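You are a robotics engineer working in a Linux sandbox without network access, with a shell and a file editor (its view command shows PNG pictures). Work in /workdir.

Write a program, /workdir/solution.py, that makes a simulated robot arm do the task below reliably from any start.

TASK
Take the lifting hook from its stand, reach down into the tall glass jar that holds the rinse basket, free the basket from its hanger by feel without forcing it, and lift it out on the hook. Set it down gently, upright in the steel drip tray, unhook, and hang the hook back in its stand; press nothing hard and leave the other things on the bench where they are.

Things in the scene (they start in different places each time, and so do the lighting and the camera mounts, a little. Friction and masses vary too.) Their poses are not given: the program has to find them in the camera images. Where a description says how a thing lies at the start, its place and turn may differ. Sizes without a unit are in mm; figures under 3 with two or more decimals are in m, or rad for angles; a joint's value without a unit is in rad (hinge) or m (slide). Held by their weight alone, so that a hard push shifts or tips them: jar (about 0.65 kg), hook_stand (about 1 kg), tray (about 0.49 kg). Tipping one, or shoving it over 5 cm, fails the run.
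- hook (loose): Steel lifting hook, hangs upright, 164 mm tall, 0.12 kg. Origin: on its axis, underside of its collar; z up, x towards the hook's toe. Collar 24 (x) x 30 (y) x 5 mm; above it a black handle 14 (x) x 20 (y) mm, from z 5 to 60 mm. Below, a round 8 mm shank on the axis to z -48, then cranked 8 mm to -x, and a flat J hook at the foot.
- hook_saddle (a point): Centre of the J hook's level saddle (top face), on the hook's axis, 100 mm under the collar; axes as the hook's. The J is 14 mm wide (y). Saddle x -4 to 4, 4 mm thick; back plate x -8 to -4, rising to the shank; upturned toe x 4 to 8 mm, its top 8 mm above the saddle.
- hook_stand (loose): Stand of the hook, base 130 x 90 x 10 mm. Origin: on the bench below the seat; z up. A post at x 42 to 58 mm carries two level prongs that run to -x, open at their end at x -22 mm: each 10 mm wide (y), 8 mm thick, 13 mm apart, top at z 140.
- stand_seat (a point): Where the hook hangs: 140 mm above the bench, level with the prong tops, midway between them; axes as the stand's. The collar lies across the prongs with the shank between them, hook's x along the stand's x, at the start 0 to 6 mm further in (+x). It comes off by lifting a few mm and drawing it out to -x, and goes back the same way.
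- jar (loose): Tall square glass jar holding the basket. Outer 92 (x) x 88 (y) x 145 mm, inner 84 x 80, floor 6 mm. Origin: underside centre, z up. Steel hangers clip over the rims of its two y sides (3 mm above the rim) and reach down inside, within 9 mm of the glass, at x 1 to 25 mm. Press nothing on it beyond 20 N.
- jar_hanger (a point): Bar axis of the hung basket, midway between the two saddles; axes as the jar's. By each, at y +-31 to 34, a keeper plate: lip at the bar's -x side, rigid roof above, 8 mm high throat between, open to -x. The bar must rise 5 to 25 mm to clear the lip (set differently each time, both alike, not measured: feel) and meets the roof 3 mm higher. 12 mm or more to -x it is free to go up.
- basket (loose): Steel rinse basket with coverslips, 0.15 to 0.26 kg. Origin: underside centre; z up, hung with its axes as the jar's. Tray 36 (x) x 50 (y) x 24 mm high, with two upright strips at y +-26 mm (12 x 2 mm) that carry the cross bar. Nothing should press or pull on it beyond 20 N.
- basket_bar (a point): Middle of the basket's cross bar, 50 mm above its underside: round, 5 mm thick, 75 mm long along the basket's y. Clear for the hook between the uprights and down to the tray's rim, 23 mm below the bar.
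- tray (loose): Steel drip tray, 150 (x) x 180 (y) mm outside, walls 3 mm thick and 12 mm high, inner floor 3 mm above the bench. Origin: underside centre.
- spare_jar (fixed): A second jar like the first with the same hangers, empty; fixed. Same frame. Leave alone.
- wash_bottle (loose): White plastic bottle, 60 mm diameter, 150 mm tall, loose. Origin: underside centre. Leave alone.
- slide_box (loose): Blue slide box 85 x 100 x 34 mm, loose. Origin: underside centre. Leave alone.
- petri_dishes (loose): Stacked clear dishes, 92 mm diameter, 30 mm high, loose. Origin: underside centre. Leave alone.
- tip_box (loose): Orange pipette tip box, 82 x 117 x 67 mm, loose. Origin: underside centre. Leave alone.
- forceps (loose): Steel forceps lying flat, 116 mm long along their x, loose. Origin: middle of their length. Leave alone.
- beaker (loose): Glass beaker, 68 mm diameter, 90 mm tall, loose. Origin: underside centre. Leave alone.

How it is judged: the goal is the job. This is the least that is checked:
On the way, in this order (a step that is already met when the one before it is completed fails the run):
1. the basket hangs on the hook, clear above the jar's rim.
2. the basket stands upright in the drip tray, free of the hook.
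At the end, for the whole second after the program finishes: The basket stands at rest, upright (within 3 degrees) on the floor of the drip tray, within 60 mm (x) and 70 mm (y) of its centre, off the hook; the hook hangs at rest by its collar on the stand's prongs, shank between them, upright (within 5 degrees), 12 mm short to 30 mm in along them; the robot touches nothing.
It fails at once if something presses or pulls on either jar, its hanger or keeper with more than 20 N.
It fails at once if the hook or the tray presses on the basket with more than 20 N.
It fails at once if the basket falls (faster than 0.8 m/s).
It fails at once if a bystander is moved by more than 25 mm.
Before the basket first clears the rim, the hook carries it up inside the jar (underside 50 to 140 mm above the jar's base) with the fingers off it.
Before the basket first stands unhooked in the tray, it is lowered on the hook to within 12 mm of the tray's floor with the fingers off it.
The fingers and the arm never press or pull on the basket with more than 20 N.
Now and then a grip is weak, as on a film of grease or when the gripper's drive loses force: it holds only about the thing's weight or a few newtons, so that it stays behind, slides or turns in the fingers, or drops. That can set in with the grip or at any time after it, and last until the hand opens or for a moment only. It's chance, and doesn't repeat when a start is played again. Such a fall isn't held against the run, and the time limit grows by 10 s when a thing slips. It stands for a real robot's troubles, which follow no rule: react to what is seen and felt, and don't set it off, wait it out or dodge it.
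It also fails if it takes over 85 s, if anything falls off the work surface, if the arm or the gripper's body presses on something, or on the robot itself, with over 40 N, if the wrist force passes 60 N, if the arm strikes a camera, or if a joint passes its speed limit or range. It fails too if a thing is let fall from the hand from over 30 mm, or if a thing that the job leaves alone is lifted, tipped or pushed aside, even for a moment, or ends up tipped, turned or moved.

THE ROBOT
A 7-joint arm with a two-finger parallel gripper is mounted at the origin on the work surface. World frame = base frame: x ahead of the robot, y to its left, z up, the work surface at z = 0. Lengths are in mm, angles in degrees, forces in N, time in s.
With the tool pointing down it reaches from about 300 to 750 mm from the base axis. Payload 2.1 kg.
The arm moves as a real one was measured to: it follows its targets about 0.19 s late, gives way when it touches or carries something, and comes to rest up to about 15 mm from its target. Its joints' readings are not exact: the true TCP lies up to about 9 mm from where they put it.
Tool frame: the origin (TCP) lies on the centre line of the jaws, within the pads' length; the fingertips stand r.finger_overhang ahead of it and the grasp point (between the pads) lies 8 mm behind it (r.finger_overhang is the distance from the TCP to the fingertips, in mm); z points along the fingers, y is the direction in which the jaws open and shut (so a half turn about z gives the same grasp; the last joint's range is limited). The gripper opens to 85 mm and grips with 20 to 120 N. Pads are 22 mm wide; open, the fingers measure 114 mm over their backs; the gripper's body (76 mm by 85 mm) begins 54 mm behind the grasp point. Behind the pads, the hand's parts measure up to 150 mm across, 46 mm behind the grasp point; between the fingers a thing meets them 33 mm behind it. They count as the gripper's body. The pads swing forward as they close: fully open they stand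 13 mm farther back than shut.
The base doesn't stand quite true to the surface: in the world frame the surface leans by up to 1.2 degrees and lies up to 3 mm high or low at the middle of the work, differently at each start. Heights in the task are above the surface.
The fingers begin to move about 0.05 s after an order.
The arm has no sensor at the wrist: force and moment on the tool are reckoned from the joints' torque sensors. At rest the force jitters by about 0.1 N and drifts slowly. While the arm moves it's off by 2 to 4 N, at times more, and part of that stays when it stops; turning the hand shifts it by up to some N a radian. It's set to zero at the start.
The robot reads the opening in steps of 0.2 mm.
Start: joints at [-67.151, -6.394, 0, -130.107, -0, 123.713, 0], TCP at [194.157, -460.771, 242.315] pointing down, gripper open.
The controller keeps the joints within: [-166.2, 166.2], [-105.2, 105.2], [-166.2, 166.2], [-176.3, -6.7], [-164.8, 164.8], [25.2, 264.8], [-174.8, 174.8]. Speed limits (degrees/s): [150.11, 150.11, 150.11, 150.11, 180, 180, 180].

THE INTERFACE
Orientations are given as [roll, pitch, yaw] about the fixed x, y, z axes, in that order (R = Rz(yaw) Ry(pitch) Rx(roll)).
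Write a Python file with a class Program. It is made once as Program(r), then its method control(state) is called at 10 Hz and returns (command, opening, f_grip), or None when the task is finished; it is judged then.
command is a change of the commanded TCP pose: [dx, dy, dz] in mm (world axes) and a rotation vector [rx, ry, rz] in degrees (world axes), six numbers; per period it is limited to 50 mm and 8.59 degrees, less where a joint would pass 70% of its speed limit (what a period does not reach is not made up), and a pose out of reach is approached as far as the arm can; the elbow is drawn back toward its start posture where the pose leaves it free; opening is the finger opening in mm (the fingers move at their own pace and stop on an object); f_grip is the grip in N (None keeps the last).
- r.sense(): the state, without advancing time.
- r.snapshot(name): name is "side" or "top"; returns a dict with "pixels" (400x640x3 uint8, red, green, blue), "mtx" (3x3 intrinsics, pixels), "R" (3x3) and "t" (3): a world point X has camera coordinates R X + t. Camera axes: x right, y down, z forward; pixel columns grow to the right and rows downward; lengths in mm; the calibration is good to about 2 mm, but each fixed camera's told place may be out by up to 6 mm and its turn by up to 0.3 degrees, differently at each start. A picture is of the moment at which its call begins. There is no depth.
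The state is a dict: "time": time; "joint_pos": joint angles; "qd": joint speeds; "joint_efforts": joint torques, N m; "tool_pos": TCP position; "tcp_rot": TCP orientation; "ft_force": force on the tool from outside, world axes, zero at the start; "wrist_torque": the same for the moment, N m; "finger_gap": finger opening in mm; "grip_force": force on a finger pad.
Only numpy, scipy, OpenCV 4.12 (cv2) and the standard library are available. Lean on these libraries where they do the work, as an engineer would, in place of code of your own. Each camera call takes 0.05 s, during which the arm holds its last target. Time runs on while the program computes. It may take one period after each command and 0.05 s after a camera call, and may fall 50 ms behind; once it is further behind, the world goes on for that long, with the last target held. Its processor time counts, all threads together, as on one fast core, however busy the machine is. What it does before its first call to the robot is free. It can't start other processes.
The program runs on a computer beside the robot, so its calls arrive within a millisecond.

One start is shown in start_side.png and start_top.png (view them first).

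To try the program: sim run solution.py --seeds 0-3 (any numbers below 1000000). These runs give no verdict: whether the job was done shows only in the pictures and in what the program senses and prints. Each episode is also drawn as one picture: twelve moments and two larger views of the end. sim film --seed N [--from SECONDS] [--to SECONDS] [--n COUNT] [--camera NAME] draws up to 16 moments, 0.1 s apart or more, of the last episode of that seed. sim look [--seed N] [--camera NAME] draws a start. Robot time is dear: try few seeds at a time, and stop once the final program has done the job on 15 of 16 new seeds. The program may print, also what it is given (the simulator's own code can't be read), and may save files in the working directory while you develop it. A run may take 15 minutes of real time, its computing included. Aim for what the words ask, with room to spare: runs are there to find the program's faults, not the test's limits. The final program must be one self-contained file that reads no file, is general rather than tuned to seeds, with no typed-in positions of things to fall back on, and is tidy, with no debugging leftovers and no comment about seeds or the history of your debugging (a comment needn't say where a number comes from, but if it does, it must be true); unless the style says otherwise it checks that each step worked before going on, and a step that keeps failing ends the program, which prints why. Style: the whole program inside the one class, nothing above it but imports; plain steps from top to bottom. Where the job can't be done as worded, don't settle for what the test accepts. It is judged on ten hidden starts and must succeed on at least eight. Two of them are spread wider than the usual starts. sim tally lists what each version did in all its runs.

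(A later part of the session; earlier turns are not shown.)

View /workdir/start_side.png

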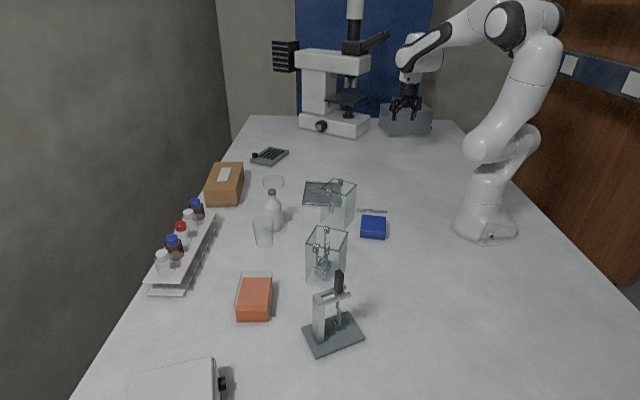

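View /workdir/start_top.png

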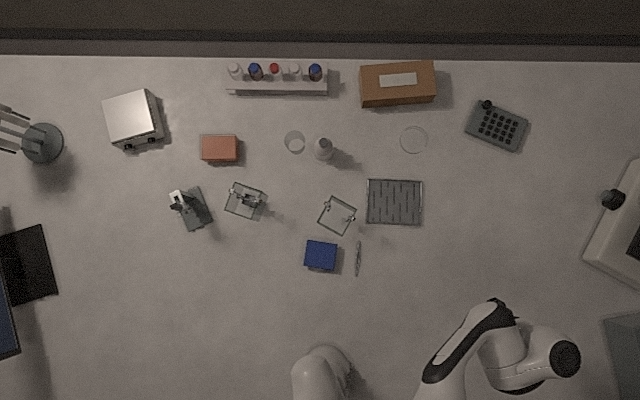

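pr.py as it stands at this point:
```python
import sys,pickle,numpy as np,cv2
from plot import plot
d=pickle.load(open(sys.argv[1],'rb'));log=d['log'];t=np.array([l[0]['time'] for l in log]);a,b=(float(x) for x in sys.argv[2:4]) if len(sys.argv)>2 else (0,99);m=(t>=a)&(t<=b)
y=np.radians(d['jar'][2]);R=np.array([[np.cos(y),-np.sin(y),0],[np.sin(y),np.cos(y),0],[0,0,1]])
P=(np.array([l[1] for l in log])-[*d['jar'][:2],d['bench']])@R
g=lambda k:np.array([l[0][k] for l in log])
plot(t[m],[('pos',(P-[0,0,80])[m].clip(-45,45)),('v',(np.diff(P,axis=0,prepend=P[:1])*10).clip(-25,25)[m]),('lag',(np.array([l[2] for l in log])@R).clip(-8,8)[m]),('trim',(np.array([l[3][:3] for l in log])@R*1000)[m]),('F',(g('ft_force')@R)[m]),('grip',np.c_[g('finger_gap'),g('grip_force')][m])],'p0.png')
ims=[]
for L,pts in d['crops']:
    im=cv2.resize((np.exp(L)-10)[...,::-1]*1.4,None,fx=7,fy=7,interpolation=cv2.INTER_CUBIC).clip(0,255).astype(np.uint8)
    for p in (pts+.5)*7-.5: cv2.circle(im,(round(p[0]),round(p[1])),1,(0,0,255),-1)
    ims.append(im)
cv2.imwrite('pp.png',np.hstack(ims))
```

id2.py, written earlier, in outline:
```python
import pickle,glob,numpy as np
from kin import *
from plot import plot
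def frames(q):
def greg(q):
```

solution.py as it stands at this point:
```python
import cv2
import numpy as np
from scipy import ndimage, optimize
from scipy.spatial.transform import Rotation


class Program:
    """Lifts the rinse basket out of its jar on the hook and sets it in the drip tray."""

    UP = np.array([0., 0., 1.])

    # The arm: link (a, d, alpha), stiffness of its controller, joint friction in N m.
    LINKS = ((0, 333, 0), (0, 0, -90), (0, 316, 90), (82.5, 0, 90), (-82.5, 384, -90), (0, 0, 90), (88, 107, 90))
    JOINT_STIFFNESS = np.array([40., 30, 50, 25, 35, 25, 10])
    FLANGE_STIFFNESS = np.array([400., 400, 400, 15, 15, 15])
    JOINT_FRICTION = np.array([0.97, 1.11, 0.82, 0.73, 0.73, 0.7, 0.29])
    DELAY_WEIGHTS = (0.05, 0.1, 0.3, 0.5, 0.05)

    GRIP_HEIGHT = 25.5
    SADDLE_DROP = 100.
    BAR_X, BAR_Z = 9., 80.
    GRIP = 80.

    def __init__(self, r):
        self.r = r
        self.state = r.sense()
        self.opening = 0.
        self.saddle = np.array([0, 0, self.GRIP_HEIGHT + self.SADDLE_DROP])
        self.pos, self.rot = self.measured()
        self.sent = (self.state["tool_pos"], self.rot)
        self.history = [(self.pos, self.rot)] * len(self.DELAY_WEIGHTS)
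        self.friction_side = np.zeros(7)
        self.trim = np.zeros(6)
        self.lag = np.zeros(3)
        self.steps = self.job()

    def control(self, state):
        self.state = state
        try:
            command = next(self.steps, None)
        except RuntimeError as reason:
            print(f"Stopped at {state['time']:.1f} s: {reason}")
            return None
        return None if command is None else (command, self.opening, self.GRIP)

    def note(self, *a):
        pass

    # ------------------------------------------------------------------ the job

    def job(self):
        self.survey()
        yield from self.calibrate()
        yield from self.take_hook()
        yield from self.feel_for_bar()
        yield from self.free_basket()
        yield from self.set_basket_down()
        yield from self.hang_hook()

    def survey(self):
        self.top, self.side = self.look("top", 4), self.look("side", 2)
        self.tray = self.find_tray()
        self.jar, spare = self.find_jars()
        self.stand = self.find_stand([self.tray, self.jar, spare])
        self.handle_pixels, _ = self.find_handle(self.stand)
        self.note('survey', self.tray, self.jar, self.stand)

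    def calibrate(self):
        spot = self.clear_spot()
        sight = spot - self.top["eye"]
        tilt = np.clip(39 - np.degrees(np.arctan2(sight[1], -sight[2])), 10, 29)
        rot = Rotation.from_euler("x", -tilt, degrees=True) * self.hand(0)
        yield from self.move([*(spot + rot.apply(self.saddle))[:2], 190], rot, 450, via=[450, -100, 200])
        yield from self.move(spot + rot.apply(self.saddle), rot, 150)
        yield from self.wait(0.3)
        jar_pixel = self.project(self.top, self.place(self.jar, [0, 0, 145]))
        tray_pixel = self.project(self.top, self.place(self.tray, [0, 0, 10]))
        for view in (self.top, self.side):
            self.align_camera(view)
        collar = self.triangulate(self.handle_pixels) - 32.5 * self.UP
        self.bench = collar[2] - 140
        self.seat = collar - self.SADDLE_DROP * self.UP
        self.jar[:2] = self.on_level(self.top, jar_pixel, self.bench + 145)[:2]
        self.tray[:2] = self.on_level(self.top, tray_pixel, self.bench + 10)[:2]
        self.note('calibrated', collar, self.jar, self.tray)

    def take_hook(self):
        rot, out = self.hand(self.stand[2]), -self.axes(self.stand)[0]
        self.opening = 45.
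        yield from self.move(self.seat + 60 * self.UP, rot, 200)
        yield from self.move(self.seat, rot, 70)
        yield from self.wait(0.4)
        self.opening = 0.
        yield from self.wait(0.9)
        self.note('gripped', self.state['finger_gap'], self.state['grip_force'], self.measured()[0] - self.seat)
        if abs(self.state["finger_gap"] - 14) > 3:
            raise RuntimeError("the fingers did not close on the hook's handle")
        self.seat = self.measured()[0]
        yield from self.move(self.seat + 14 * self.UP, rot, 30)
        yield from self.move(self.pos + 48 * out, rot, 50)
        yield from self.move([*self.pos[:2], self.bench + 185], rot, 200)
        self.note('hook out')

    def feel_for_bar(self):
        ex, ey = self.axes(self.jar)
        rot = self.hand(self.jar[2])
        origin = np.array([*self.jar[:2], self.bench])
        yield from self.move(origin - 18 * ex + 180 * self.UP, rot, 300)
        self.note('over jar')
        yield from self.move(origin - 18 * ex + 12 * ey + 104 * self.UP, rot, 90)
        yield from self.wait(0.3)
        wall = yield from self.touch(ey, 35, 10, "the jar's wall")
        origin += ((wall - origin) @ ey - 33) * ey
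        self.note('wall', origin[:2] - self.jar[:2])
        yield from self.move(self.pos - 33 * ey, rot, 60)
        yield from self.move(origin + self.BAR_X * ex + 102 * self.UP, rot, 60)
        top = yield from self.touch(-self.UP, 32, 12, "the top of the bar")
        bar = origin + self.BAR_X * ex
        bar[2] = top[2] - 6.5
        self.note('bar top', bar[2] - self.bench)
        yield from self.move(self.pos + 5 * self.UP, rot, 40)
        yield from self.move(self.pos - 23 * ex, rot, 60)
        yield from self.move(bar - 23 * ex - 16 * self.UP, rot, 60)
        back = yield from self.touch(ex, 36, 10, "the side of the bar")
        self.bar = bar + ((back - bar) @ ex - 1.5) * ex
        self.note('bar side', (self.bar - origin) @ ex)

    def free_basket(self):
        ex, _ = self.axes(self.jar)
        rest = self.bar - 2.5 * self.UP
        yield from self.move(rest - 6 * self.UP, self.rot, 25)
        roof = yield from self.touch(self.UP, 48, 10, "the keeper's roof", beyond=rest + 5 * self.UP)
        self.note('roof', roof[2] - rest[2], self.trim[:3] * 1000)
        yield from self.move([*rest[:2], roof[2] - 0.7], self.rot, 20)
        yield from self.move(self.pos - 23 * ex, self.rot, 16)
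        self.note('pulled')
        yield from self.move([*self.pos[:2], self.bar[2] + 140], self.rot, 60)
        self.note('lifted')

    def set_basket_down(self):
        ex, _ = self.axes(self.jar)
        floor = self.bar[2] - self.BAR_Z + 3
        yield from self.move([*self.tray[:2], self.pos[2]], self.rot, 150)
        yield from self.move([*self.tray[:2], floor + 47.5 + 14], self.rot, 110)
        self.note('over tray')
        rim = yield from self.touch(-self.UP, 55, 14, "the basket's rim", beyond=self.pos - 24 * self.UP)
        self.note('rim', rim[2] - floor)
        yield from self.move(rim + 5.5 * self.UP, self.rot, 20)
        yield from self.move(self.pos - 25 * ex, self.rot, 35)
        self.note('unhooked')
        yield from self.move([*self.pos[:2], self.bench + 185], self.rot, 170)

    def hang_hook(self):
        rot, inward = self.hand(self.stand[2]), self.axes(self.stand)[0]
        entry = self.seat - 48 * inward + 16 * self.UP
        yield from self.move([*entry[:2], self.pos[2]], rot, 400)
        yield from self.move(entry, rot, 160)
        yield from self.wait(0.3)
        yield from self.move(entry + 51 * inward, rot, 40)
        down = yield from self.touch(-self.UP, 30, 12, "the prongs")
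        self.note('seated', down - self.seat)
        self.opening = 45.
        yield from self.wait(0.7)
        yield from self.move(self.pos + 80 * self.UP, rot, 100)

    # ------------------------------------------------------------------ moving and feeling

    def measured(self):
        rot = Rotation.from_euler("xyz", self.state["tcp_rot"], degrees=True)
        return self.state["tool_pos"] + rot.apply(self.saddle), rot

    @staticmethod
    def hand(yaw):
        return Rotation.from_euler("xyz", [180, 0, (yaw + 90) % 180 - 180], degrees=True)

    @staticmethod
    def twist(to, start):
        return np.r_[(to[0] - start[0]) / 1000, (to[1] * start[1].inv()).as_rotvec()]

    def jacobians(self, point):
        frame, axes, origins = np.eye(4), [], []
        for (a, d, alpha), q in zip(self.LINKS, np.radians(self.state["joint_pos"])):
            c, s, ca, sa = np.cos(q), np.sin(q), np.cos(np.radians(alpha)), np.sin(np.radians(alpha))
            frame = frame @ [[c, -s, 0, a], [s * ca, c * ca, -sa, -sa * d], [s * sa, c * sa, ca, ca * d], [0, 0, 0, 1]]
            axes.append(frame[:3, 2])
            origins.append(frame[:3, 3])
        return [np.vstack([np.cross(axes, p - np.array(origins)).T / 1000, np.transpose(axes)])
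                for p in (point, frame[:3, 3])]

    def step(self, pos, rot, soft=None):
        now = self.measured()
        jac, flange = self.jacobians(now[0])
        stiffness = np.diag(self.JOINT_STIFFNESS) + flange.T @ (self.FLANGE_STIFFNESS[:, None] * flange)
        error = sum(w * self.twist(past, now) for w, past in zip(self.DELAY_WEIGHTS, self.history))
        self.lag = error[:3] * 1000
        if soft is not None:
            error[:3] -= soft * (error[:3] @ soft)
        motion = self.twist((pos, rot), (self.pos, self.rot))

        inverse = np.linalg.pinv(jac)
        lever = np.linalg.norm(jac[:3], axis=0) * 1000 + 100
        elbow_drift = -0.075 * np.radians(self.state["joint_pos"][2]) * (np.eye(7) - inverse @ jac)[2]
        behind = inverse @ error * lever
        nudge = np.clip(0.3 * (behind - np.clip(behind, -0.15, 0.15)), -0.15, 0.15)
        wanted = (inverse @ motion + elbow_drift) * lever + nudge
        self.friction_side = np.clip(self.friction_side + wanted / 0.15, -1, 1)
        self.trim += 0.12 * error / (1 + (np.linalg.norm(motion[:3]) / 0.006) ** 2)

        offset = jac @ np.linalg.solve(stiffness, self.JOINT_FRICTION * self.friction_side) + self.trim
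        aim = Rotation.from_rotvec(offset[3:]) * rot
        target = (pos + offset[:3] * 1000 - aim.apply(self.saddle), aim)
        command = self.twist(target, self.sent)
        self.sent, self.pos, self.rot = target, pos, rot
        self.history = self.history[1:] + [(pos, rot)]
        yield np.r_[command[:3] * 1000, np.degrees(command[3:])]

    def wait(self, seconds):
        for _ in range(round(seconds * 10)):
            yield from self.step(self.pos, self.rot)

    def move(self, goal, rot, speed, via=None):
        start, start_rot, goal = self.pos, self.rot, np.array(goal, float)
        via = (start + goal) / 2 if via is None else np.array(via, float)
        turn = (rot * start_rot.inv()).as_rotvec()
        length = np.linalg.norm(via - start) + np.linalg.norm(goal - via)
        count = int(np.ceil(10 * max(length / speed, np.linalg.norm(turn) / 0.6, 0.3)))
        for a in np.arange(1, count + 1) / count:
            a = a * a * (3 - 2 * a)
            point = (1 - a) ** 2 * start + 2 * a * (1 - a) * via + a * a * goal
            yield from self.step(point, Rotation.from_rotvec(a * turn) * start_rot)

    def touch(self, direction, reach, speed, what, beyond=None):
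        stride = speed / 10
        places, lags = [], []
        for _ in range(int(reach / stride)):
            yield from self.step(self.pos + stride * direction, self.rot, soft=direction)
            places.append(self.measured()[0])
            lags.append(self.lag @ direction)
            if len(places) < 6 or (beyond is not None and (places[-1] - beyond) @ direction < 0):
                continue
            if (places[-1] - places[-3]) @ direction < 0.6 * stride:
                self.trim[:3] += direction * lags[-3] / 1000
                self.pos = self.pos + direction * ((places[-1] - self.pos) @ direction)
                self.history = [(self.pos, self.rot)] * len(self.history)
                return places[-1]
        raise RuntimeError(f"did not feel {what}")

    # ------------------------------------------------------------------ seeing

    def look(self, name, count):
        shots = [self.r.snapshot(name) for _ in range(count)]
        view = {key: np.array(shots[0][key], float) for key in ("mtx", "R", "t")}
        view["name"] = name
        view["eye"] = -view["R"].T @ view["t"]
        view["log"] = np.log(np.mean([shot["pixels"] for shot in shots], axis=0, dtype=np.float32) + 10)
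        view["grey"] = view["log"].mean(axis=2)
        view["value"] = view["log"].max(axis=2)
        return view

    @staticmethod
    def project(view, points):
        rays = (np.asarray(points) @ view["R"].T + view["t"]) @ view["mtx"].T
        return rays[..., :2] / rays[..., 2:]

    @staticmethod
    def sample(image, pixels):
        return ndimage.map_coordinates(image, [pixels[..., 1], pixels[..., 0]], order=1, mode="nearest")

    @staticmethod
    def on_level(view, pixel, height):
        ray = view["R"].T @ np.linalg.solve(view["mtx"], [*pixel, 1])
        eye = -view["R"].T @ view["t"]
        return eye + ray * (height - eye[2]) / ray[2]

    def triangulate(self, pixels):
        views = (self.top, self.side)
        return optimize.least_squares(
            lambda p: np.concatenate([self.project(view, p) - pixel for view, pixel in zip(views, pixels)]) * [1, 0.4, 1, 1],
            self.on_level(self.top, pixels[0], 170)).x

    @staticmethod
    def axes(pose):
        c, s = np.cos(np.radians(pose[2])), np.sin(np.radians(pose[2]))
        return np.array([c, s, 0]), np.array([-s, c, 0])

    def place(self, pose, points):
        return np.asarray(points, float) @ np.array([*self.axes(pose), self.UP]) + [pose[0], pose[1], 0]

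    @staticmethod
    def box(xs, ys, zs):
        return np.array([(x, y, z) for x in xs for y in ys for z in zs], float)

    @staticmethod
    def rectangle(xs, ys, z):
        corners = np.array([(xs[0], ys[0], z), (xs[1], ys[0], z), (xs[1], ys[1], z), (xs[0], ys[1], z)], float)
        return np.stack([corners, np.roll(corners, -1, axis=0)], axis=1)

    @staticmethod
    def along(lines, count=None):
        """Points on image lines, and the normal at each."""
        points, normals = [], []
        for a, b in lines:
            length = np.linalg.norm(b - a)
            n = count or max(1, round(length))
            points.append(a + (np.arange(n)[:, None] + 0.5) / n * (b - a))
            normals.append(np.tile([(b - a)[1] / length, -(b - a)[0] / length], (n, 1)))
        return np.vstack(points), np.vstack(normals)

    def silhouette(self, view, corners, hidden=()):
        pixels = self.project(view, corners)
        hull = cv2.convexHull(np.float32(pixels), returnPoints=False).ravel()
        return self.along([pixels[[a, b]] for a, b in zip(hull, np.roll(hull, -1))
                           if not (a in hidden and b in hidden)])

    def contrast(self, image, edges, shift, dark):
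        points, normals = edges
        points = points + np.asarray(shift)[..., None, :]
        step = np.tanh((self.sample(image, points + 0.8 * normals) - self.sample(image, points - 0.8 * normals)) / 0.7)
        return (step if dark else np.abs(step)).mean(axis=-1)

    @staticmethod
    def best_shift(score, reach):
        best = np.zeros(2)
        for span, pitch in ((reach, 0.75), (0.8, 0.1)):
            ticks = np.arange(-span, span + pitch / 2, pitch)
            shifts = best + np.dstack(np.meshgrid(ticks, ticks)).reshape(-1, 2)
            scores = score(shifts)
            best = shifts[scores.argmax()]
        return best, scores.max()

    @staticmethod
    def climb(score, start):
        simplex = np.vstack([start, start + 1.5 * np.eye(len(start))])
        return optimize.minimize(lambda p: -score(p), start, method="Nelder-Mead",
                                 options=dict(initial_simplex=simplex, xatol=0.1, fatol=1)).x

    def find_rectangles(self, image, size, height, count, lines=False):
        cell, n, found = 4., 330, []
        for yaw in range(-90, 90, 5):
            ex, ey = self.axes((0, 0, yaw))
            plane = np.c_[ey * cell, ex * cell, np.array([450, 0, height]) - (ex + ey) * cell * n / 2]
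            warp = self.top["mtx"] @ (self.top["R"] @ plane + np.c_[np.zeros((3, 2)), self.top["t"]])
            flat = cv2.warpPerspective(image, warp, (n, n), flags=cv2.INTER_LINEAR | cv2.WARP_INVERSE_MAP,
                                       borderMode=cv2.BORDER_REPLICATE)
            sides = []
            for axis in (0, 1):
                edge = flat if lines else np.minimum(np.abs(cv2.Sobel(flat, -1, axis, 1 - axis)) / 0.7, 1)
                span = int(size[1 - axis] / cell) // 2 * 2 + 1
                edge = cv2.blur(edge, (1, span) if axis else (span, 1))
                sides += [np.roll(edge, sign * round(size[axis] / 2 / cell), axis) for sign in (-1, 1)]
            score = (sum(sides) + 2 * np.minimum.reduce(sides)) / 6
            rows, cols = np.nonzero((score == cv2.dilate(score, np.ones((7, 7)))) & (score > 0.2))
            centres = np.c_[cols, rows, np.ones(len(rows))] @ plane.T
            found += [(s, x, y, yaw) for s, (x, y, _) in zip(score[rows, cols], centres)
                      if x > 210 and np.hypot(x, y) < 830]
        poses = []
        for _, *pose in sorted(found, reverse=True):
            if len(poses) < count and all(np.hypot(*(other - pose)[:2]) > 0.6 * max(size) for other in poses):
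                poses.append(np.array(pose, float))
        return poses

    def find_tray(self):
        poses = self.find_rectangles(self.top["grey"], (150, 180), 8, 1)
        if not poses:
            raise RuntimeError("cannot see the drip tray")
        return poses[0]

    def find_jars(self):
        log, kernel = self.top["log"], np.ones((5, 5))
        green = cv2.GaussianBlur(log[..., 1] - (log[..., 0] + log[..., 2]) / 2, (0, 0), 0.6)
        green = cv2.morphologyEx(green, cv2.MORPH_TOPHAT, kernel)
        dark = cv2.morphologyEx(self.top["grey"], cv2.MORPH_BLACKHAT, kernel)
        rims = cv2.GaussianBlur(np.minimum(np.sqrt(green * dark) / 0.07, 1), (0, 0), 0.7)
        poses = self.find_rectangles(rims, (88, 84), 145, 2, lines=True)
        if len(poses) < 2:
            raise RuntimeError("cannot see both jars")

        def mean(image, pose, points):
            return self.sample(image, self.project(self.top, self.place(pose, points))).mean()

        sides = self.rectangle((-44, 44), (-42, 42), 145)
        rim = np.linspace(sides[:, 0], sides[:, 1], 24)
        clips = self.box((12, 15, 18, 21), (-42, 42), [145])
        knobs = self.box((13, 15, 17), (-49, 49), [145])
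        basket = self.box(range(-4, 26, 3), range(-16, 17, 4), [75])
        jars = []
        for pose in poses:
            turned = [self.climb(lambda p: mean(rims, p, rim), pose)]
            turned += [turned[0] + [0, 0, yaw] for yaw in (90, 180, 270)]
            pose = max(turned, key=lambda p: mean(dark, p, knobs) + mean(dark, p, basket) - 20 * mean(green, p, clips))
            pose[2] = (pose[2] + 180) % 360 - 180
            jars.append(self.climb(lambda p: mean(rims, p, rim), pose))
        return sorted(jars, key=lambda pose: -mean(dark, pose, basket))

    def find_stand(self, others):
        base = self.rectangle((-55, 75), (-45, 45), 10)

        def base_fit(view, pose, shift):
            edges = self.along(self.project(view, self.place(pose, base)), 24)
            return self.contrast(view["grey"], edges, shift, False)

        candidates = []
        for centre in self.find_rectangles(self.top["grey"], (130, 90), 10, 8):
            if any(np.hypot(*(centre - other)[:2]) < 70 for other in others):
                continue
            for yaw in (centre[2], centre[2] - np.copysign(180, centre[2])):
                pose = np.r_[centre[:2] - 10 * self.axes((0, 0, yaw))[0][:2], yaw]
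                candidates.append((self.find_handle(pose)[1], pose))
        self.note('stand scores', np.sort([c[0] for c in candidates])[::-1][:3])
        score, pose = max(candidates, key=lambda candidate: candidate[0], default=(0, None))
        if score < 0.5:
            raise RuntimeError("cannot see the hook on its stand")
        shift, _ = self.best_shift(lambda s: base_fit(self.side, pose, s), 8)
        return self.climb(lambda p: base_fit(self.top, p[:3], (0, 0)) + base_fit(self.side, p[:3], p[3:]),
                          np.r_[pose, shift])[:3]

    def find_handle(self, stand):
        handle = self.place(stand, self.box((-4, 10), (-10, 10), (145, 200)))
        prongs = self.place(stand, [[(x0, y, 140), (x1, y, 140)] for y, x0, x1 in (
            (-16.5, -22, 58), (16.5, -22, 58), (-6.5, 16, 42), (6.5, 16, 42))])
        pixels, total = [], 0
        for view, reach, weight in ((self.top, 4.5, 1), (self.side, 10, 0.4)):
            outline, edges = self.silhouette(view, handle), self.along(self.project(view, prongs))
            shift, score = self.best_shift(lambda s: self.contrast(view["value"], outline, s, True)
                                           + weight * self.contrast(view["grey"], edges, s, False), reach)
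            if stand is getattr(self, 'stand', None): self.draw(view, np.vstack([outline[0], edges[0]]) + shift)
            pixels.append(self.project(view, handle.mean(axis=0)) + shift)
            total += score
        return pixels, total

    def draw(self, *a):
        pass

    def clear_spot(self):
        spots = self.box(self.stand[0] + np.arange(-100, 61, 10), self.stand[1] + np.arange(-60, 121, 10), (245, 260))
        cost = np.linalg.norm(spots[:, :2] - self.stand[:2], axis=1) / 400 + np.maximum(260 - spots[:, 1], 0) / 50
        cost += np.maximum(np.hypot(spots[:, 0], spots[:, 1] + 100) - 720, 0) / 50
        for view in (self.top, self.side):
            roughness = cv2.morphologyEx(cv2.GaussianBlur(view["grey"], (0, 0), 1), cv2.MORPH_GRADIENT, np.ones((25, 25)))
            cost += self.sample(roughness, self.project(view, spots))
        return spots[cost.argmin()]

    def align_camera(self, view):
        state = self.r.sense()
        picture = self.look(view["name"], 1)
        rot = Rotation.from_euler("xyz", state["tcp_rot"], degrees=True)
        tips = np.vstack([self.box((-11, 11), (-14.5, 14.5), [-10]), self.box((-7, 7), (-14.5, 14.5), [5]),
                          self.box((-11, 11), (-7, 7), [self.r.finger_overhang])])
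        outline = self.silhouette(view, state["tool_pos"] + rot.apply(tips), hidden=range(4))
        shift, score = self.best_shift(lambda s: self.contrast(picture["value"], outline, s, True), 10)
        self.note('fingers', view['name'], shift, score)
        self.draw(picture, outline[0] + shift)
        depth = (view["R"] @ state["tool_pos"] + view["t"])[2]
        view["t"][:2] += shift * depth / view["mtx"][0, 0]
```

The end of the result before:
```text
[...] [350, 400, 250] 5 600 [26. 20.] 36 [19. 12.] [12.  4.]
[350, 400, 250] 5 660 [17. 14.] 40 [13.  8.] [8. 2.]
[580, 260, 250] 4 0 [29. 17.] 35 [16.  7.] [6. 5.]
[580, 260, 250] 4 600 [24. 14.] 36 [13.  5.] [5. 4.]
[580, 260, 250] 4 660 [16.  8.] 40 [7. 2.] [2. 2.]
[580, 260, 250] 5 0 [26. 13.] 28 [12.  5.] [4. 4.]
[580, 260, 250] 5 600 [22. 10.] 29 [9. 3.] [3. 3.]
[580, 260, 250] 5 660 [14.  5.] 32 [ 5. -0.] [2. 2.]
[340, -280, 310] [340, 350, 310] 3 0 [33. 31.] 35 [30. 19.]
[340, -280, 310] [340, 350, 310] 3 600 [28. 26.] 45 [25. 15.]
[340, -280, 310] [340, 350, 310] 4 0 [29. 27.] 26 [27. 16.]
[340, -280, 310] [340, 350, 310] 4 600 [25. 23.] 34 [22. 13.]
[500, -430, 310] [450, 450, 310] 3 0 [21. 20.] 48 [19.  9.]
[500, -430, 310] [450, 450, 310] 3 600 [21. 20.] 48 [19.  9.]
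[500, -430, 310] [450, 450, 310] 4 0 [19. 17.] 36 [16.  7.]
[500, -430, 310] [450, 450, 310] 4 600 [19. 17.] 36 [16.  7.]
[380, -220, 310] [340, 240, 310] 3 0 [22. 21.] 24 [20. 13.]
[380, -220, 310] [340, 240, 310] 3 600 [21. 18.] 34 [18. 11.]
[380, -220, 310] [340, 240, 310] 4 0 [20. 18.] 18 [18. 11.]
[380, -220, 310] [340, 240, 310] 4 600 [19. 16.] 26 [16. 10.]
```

```bash
cd /workdir; python3 - <<'E'
s=open('solution.py').read()
def rep(a,b):
    global s
    assert s.count(a)==1,a
    s=s.replace(a,b)
rep("self.opening = 0.\n        self.saddle","self.opening = 0.\n        self.posture = np.radians(self.state[\"joint_pos\"])\n        self.saddle")
rep('''elbow_drift = -0.075 * np.radians(self.state["joint_pos"][2]) * (np.eye(7) - inverse @ jac)[2]''','''pull = (self.posture - np.radians(self.state["joint_pos"])) * [0, 1, 1, 1, 1, 1, 0]
        elbow_drift = 0.06 * (np.eye(7) - inverse @ jac) @ pull''')
rep('''        yield from self.move([*(spot + rot.apply(self.saddle))[:2], 190], rot, 450, via=[450, -100, 200])
        yield from self.move(spot + rot.apply(self.saddle), rot, 150)
        yield from self.wait(0.3)
''','''        yield from self.swing(spot + rot.apply(self.saddle), rot, 250, radius=640, rise=40)
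        yield from self.settle()
''')
rep('''        yield from self.move(self.seat + 60 * self.UP, rot, 200)
        yield from self.move(self.seat, rot, 70)
        yield from self.wait(0.4)
''','''        yield from self.move(self.seat + 65 * self.UP, rot, 100)
        yield from self.move(self.seat, rot, 45)
        yield from self.settle()
''')
rep("yield from self.wait(0.9)","yield from self.wait(0.6)")
rep("self.pos + 48 * out, rot, 50)","self.pos + 48 * out, rot, 40)")
rep("self.bench + 185], rot, 200)","self.bench + 185], rot, 120)")
rep("yield from self.move(origin - 18 * ex + 180 * self.UP, rot, 300)","yield from self.swing(origin - 18 * ex + 180 * self.UP, rot, 170)\n        yield from self.settle()")
rep("12 * ey + 104 * self.UP, rot, 90)\n        yield from self.wait(0.3)","14 * ey + 100 * self.UP, rot, 55)")
rep("self.pos - 33 * ey, rot, 60)","self.pos - 33 * ey, rot, 40)")
rep("self.BAR_X * ex + 102 * self.UP, rot, 60)","self.BAR_X * ex + 98 * self.UP, rot, 40)\n        yield from self.settle()")
rep("BAR_X, BAR_Z = 9., 80.","BAR_X, BAR_Z = 9., 70.")
rep("self.pos - 23 * ex, rot, 60)","self.pos - 23 * ex, rot, 35)")
rep("16 * self.UP, rot, 60)","16 * self.UP, rot, 35)")
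rep("self.bar[2] + 140], self.rot, 60)","self.bar[2] + 150], self.rot, 50)")
rep("self.note('roof', roof[2] - rest[2], self.trim[:3] * 1000)","self.note('roof', roof[2] - rest[2], self.absorbed)\n        self.weight = self.absorbed")
rep("self.trim[:3] += direction * lags[-3] / 1000","self.absorbed = lags[-3]\n                self.trim[:3] += direction * lags[-3] / 1000")
a=s.index("        yield from self.move([*self.tray[:2], self.pos[2]]"); b=s.index("        yield from self.move(self.pos - 25 * ex")
s=s[:a]+'''        yield from self.swing([*self.tray[:2], self.pos[2]], self.rot, 130)
        yield from self.move([*self.tray[:2], floor + 47.5 + 22], self.rot, 80)
        yield from self.settle()
        self.note('over tray')
        heights, lags = [], []
        while len(lags) < 7 or lags[-1] - np.median(lags[3:7]) < 0.55 * self.weight:
            if len(lags) > 40:
                raise RuntimeError("did not feel the basket land")
            yield from self.step(self.pos - 1.1 * self.UP, self.rot, soft=-self.UP)
            heights.append(self.measured()[0][2])
            lags.append(-self.lag[2])
        self.note('landed', heights[-1] - floor - 47.5, np.array(lags))
        self.trim[2] -= self.weight / 1000
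        yield from self.move([*self.pos[:2], heights[-1] - 14], self.rot, 14)
'''+s[b:]
rep("self.pos - 25 * ex, self.rot, 35)","self.pos - 25 * ex, self.rot, 25)")
rep("self.bench + 185], self.rot, 170)","self.bench + 185], self.rot, 120)")
rep('''        yield from self.move([*entry[:2], self.pos[2]], rot, 400)
        yield from self.move(entry, rot, 160)
        yield from self.wait(0.3)
''','''        yield from self.swing([*entry[:2], self.pos[2]], rot, 220)
        yield from self.move(entry, rot, 90)
        yield from self.settle()
''')
rep("entry + 51 * inward, rot, 40)","entry + 51 * inward, rot, 30)")
a=s.index("    def move(self"); b=s.index("    def touch(")
s=s[:a]+'''    def settle(self):
        for count in range(20):
            yield from self.step(self.pos, self.rot)
            if count >= 2 and np.linalg.norm(self.measured()[0] - self.pos) < 1.2:
                return

    def follow(self, path, rot, speed):
        start_rot = self.rot
        turn = (rot * start_rot.inv()).as_rotvec()
        length = np.linalg.norm(np.diff([path(a) for a in np.linspace(0, 1, 12)], axis=0), axis=1).sum()
        count = int(np.ceil(10 * max(length / speed, np.linalg.norm(turn) / 0.5, 0.4)))
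        for a in np.arange(1, count + 1) / count:
            a = a * a * (3 - 2 * a)
            yield from self.step(path(a), Rotation.from_rotvec(a * turn) * start_rot)

    def move(self, goal, rot, speed):
        start = self.pos
        yield from self.follow(lambda a: start + a * (np.array(goal) - start), rot, speed)

    def swing(self, goal, rot, speed, radius=580, rise=0):
        start, end = (np.array([np.hypot(p[0], p[1]), np.arctan2(p[1], p[0]), p[2]]) for p in (self.pos, goal))
        bulge = np.array([max(0, radius - (start[0] + end[0]) / 2) * min(1, abs(end[1] - start[1]) / 1.5), 0, rise])

        def path(a):
            reach, azimuth, height = start + a * (end - start) + 4 * a * (1 - a) * bulge
            return np.array([reach * np.cos(azimuth), reach * np.sin(azimuth), height])

        yield from self.follow(path, rot, speed)

'''+s[b:]
rep('''    def silhouette(self, view, corners, hidden=()):
        pixels = self.project(view, corners)
        hull = cv2.convexHull(np.float32(pixels), returnPoints=False).ravel()
        return self.along([pixels[[a, b]] for a, b in zip(hull, np.roll(hull, -1))
                           if not (a in hidden and b in hidden)])
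''','''    def silhouette(self, view, corners):
        hull = cv2.convexHull(np.float32(self.project(view, corners)))[:, 0]
        return self.along(zip(hull, np.roll(hull, -1, axis=0)))
''')
rep('''        outline = self.silhouette(view, state["tool_pos"] + rot.apply(tips), hidden=range(4))
''','''        points, normals = self.silhouette(view, state["tool_pos"] + rot.apply(tips))
        centre, ahead = self.project(view, state["tool_pos"] + rot.apply([[0, 0, 0], [0, 0, 10]]))
        free = normals @ (ahead - centre) > -0.45 * np.linalg.norm(ahead - centre)
        outline = points[free], normals[free]
''')
rep("self.box((-11, 11), (-14.5, 14.5), [-10])","self.box((-7, 7), (-14.5, 14.5), [-10])")
open('solution.py','w').write(s)
E
cat solution.py devtail.py > dev.py; sim run dev.py --seeds 0-3
```

```text
seed 0: ran (60.72 s, 0.42 s of it while the program computed)
  peaks (forces smoothed over 0.04 s; joint_speed as a share of its limit): {'wrist_N': 6.15, 'joint_speed': 0.31}
  printed:
    0.0 stand scores [1.7 1.5 0.5]
    0.0 survey [ 505.7 -360.4   30. ] [491.6  95.6 -22.2] [403.4 251.6  18.4]
    6.2 fingers top [-3.7  0.5] 0.85
    6.2 fingers side [ 3.6 -0.2] 0.68
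    6.2 calibrated [409.8 240.5 134.8] [493.3  86.3 -22.2] [ 507.4 -371.5   30. ]
    10.0 gripped 13.04 77.85 [1.  0.1 0.9]
    12.9 hook out
    14.7 over jar
    18.3 wall [-0.7 -1.7]
    22.8 bar top 70.39
    27.4 bar side 8.1
    32.0 roof 27.81 4.68
    33.9 pulled
    36.5 lifted
    43.0 over tray
    46.2 landed -6.41 [0.3 0.3 0.8 1.  1.1 1.1 1.1 1.  1.  1.  1.  1.  1.  1.  1.  1.  1.  1.1 1.1 1.1 1.1 1.1 1.1 1.1 1.1 1.1 1.1 1.1 1.1 1.8 2.9 4. ]
    47.9 unhooked
    57.9 seated [4.1 1.3 0. ]
    data/r_1799221057086.pkl
seed 1: ran (61.08 s, 0.47 s of it while the program computed)
  peaks (forces smoothed over 0.04 s; joint_speed as a share of its limit): {'wrist_N': 5.33, 'joint_speed': 0.28}
  printed:
    0.0 stand scores [1.5 1.3 0.4]
    0.0 survey [ 365.9 -232.2    5. ] [ 658.5 -106.5   20.7] [479.  385.   13.9]
    6.9 fingers top [-6.4  4.5] 0.91
    6.9 fingers side [ 4.4 -0.5] 0.71
    6.9 calibrated [498.9 366.  130.8] [ 672.8 -125.1   20.7] [ 377.8 -251.7    5. ]
    10.9 gripped 13.04 77.9 [0.3 0.4 0.5]
    13.7 hook out
    17.4 over jar
    21.0 wall [ 0.1 -0.4]
    26.9 bar top 69.45
    31.4 bar side 4.21
    34.2 roof 9.59 4.59
    36.1 pulled
    39.0 lifted
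    43.8 over tray
    46.1 landed 2.52 [-0.5 -0.   0.5  0.8  0.9  0.8  0.7  0.6  0.6  0.6  0.6  0.6  0.7  0.7  0.7  0.7  0.7  0.7  0.7  0.9  2.   3.1  3.8]
    47.7 unhooked
    58.3 seated [ 3.7  1.4 -0.1]
    data/r_1799221057496.pkl
seed 2: ran (62.51 s, 0.41 s of it while the program computed)
  peaks (forces smoothed over 0.04 s; joint_speed as a share of its limit): {'wrist_N': 5.66, 'joint_speed': 0.27}
  printed:
    0.0 stand scores [2.  1.4 0.5]
    0.0 survey [ 498. -296.    0.] [551.3  46.3 -18.7] [474.8 459.5  20.9]
    6.8 fingers top [-3.7  0.3] 0.88
    6.8 fingers side [1.5 2.2] 0.48
    6.8 calibrated [475.1 446.  137.3] [552.7  36.3 -18.7] [ 499.2 -306.7    0. ]
    10.4 gripped 13.04 78.41 [0.5 0.5 0.9]
    13.2 hook out
    16.9 over jar
    20.7 wall [-0.1 -0.3]
    25.4 bar top 66.9
    30.3 bar side 8.23
    34.3 roof 22.14 4.38
    36.2 pulled
    38.9 lifted
    44.2 over tray
    47.4 landed -6.43 [0.  0.1 0.7 1.  1.2 1.2 1.2 1.1 1.1 1.1 1.1 1.1 1.1 1.1 1.1 1.1 1.1 1.1 1.1 1.1 1.2 1.2 1.2 1.2 1.2 1.2 1.2 1.2 1.2 1.8 3.  4.1]
    49.0 unhooked
    59.7 seated [3.6 1.8 0. ]
    data/r_1799221064850.pkl
seed 3: ran (62.96 s, 0.56 s of it while the program computed)
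  peaks (forces smoothed over 0.04 s; joint_speed as a share of its limit): {'wrist_N': 5.72, 'joint_speed': 0.29}
  printed:
    0.0 stand scores [1.8 1.3 0.4]
    0.0 survey [ 542. -360.    0.] [613.3 -53.8   3.5] [406.4 410.2  33. ]
    7.7 fingers top [-1.9  2.5] 0.88
    7.7 fingers side [ 5.1 -1.1] 0.73
    7.7 calibrated [414.5 412.1 127.5] [623.  -59.2   3.5] [ 550.7 -368.3    0. ]
    11.7 gripped 13.04 78.57 [0.4 1.4 0.5]
    14.5 hook out
    18.7 over jar
    22.3 wall [ 0.1 -1. ]
    27.4 bar top 73.35
    32.1 bar side 5.67
    35.1 roof 11.3 5.2
    37.0 pulled
    39.9 lifted
    44.9 over tray
    48.0 landed -4.82 [-0.   0.2  0.7  1.   1.2  1.2  1.3  1.2  1.2  1.2  1.2  1.2  1.2  1.2  1.2  1.2  1.2  1.2  1.2  1.2  1.2  1.2  1.2  1.2  1.3  1.3  1.3  1.4  2.6  3.7  4.7]
    49.6 unhooked
    60.2 seated [3.5 2.4 0. ]
    data/r_1799221065367.pkl
seed 0 drawn, picture: /workdir/pics/film_36_0.png
seed 1 drawn, picture: /workdir/pics/film_36_1.png
seed 2 drawn, picture: /workdir/pics/film_36_2.png
seed 3 drawn, picture: /workdir/pics/film_36_3.png
4 run
```

```bash
cd /workdir; for i in 1799221057086 1799221064850 1799221065367 1799221057496; do python3 pr.py data/r_$i.pkl; cp pp.png pp_$i.png; done; python3 -c "
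import cv2,numpy as np,glob
cv2.imwrite('pp.png',np.vstack([cv2.imread(f) for f in sorted(glob.glob('pp_*.png'))]))"; rm pp_*
```

View /workdir/p0.png

View /workdir/pp.png

View /workdir/pics/film_36_1.png

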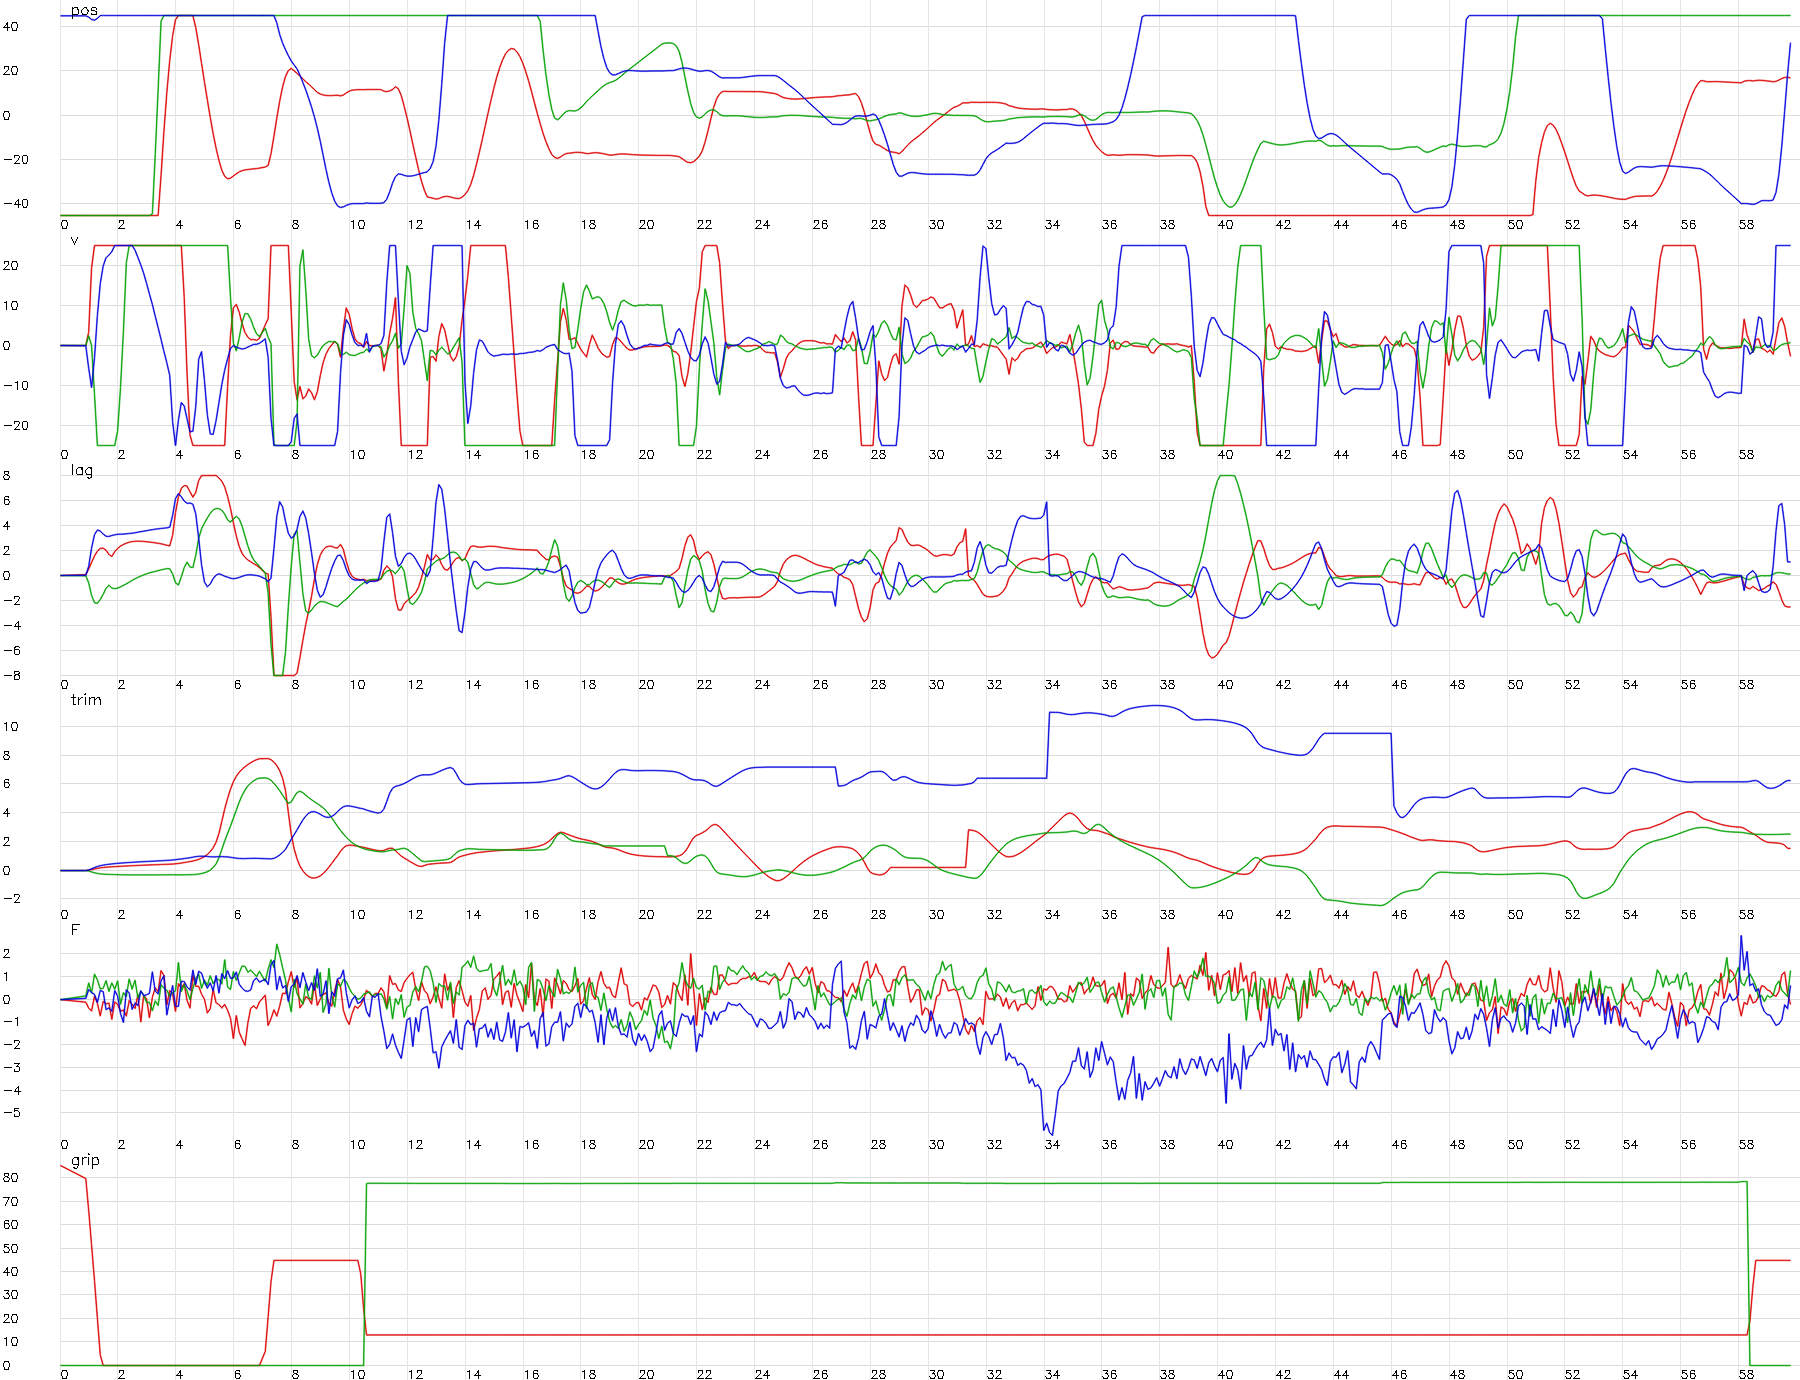

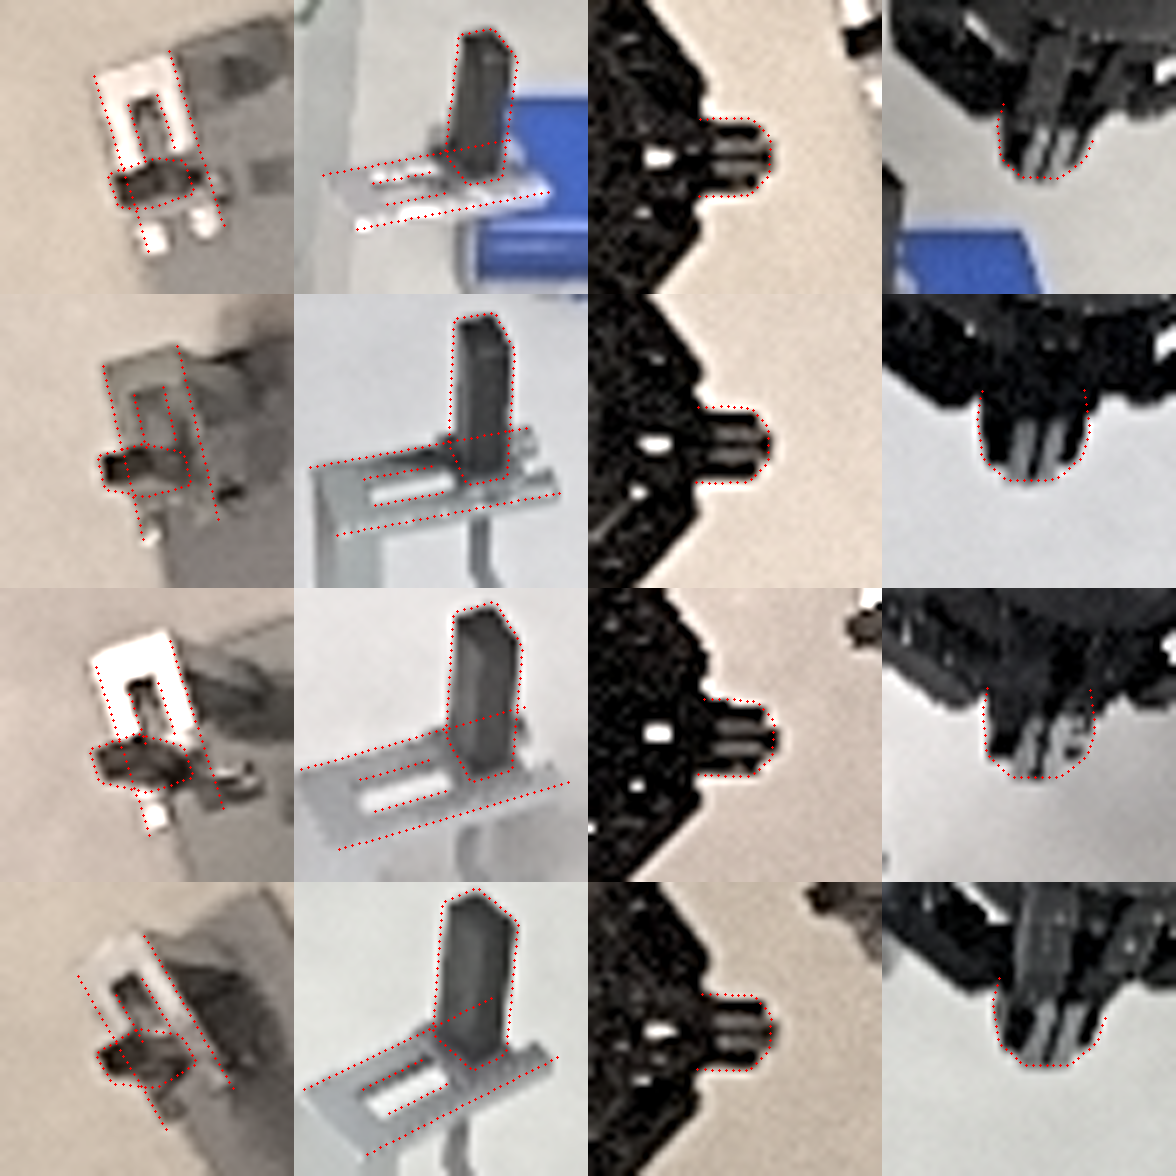

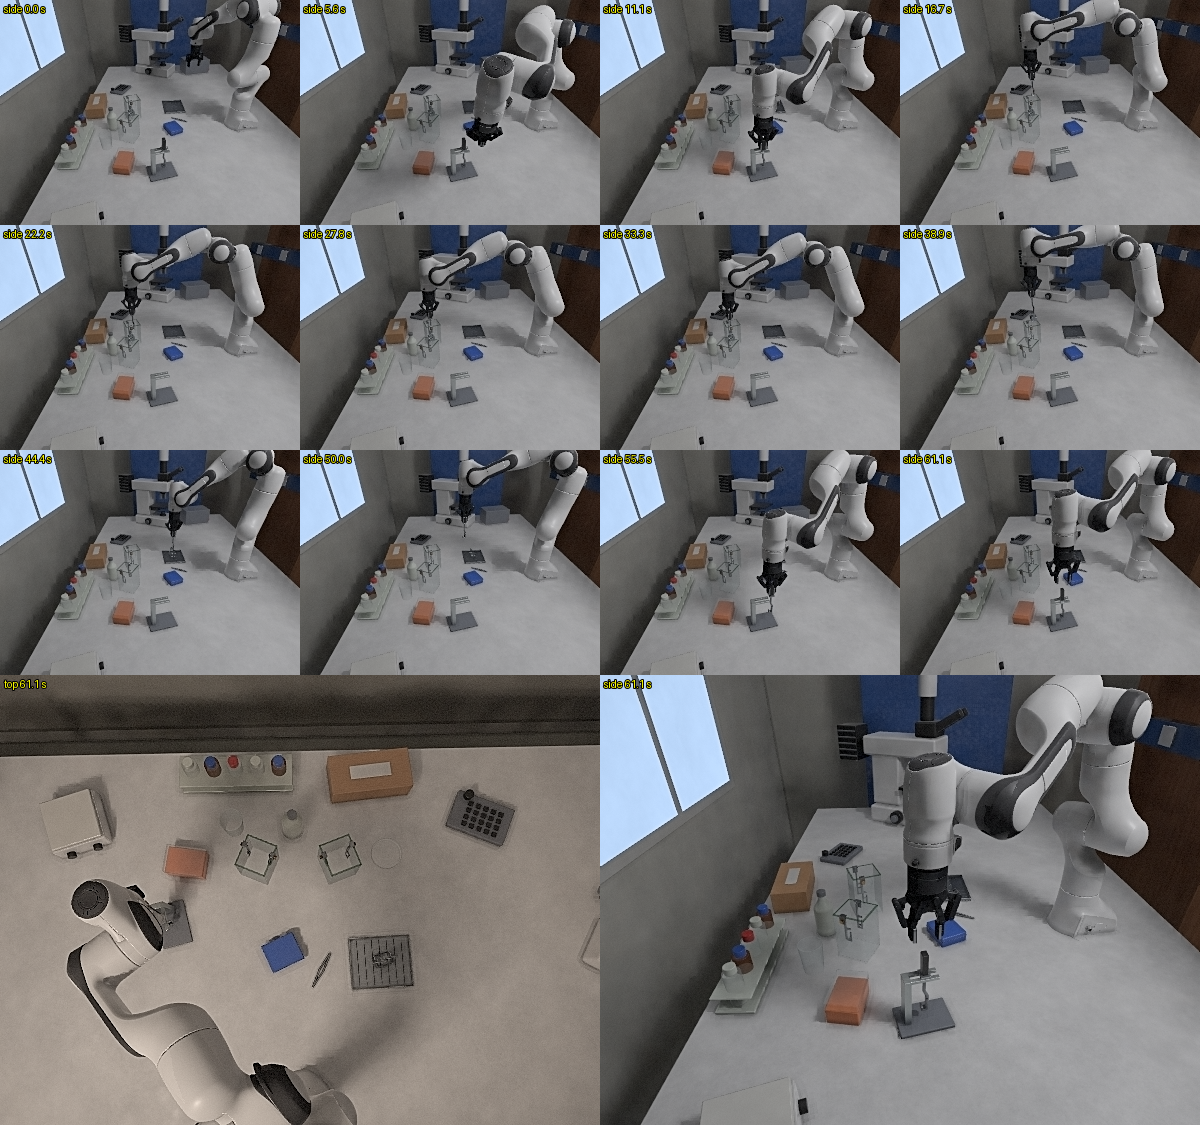

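```bash
cd /workdir; cat > id6.py <<'E'
from id2 import *
Kq=np.array([40,30,50,25,35,25,10.]);Kx=np.array([400,400,400,15,15,15.]);Dq=np.array([4,6,5,5,3,2,1.]);Dx=np.array([37,37,37,2,2,2.])
v=np.diff(q,axis=0)/.1
def emu2(al,Wt):
    qc=q0.copy();out=[]
    for s,c,R in log:
        p,Rc,J=fk(qc,L); N=np.eye(7)-np.linalg.pinv(J)@J; qc=qc+al*N@(Wt*(q0-qc))
        for k in range(2):
            p,Rc,J=fk(qc,L); qc=qc+np.linalg.pinv(J)@np.r_[(c+off-p)/1000,Ro.from_matrix(R@Rm.T@R0@Rc.T).as_rotvec()]
        out.append(qc)
    return np.array(out)
for al in (.05,.06,.065):
  qc=emu2(al,np.array([0,1,1,1,1,1,0])); print(al)
  rows=[[] for i in range(7)]
  for k in range(3,len(q)-3):
    qm=(q[k]+q[k+1])/2; J=fk(qm,107)[2]; K=np.diag(Kq)+J.T@(Kx[:,None]*J); Dm=np.diag(Dq)+J.T@(Dx[:,None]*J); a=(v[k+1]-v[k-1])/.2
    y=K@(qc[k]-qm)-Dm@v[k]; d1=K@(qc[k]-qc[k-1]); d2=K@(qc[k-1]-qc[k-2])
    for i in range(7):
        if np.all(v[k-1:k+2,i]>.002) or np.all(v[k-1:k+2,i]<-.002):
          if np.abs(v[k]).max()<.2 and np.abs(a).max()<.2:
            sg=np.sign(v[k,i]);rows[i].append([y[i],d1[i],d2[i],v[k,i],sg,sg*abs(E[k,i]),1,E[k,i] if i in(1,3) else 0,J[2,i] if i%2 else 0,(J[:3].T@J[:3]@a)[i]])
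  for i in range(7):
    R=np.array(rows[i]); y=R[:,0];X=R[:,1:]; B=np.linalg.lstsq(X,y,rcond=None)[0]; print(i,len(R),B,(y-X@B).std().round(3),np.abs(E[:,i]).min().round(),np.abs(E[:,i]).max().round())
E
python3 id6.py
```

```text
0.05
0 211 [  0.808   1.386 -18.154   0.019   0.539  -0.63    0.      0.     -5.287] 0.602 0.0 3.0
1 214 [ 0.854  0.233  1.793  0.559  0.015 -1.173  0.038 -1.151  6.924] 0.114 16.0 46.0
2 242 [  0.648   1.641 -31.237   0.838  -0.228   0.543   0.      0.      8.427] 0.776 0.0 3.0
3 250 [ 0.866  0.262  1.662  1.067 -0.014  0.091 -0.047  4.21   6.127] 0.09 22.0 27.0
4 103 [ 0.641 -0.448  6.292  0.437  0.299  0.041  0.     0.    26.434] 0.179 0.0 2.0
5 179 [  1.083   0.09    0.282   1.168  -0.185   1.336  -0.    -11.938  -4.747] 0.076 1.0 3.0
6 142 [ 1.115 -0.13   0.804  0.33  -0.005 -0.054  0.     0.     0.   ] 0.031 0.0 1.0
0.06
0 211 [ 0.899  0.905 -9.682  0.382  0.324 -0.354  0.     0.    -1.553] 0.355 0.0 3.0
1 214 [ 0.853  0.238  1.724  0.567  0.015 -1.252  0.042 -1.522  6.91 ] 0.117 16.0 46.0
2 242 [  0.671   1.108 -18.201   0.868  -0.162   0.201   0.      0.      6.971] 0.455 0.0 3.0
3 250 [ 0.872  0.258  1.714  1.093 -0.015  0.092 -0.043  4.009  5.994] 0.086 22.0 27.0
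4 103 [ 0.809 -0.063  3.247  0.65   0.103  0.155  0.     0.    14.38 ] 0.097 0.0 2.0
5 179 [  1.081   0.092   0.27    1.17   -0.186   1.351  -0.    -12.111  -4.931] 0.076 1.0 3.0
6 142 [ 1.05  -0.007  0.676  0.318  0.005 -0.046  0.     0.     0.   ] 0.019 0.0 1.0
0.065
0 211 [ 0.934  0.668 -5.208  0.536  0.229 -0.255  0.     0.     0.197] 0.266 0.0 3.0
1 214 [ 0.853  0.239  1.707  0.568  0.015 -1.278  0.043 -1.637  6.909] 0.117 16.0 46.0
2 242 [  0.687   0.854 -11.699   0.869  -0.128   0.082   0.      0.      6.394] 0.326 0.0 3.0
3 250 [ 0.874  0.257  1.717  1.09  -0.015  0.128 -0.043  3.891  5.948] 0.085 22.0 27.0
4 103 [0.888 0.096 1.96  0.742 0.019 0.204 0.    0.    9.209] 0.067 0.0 2.0
5 179 [  1.08    0.093   0.271   1.171  -0.187   1.355  -0.    -12.152  -4.97 ] 0.076 1.0 3.0
6 142 [ 1.022  0.051  0.601  0.312  0.01  -0.042  0.     0.     0.   ] 0.014 0.0 1.0
```

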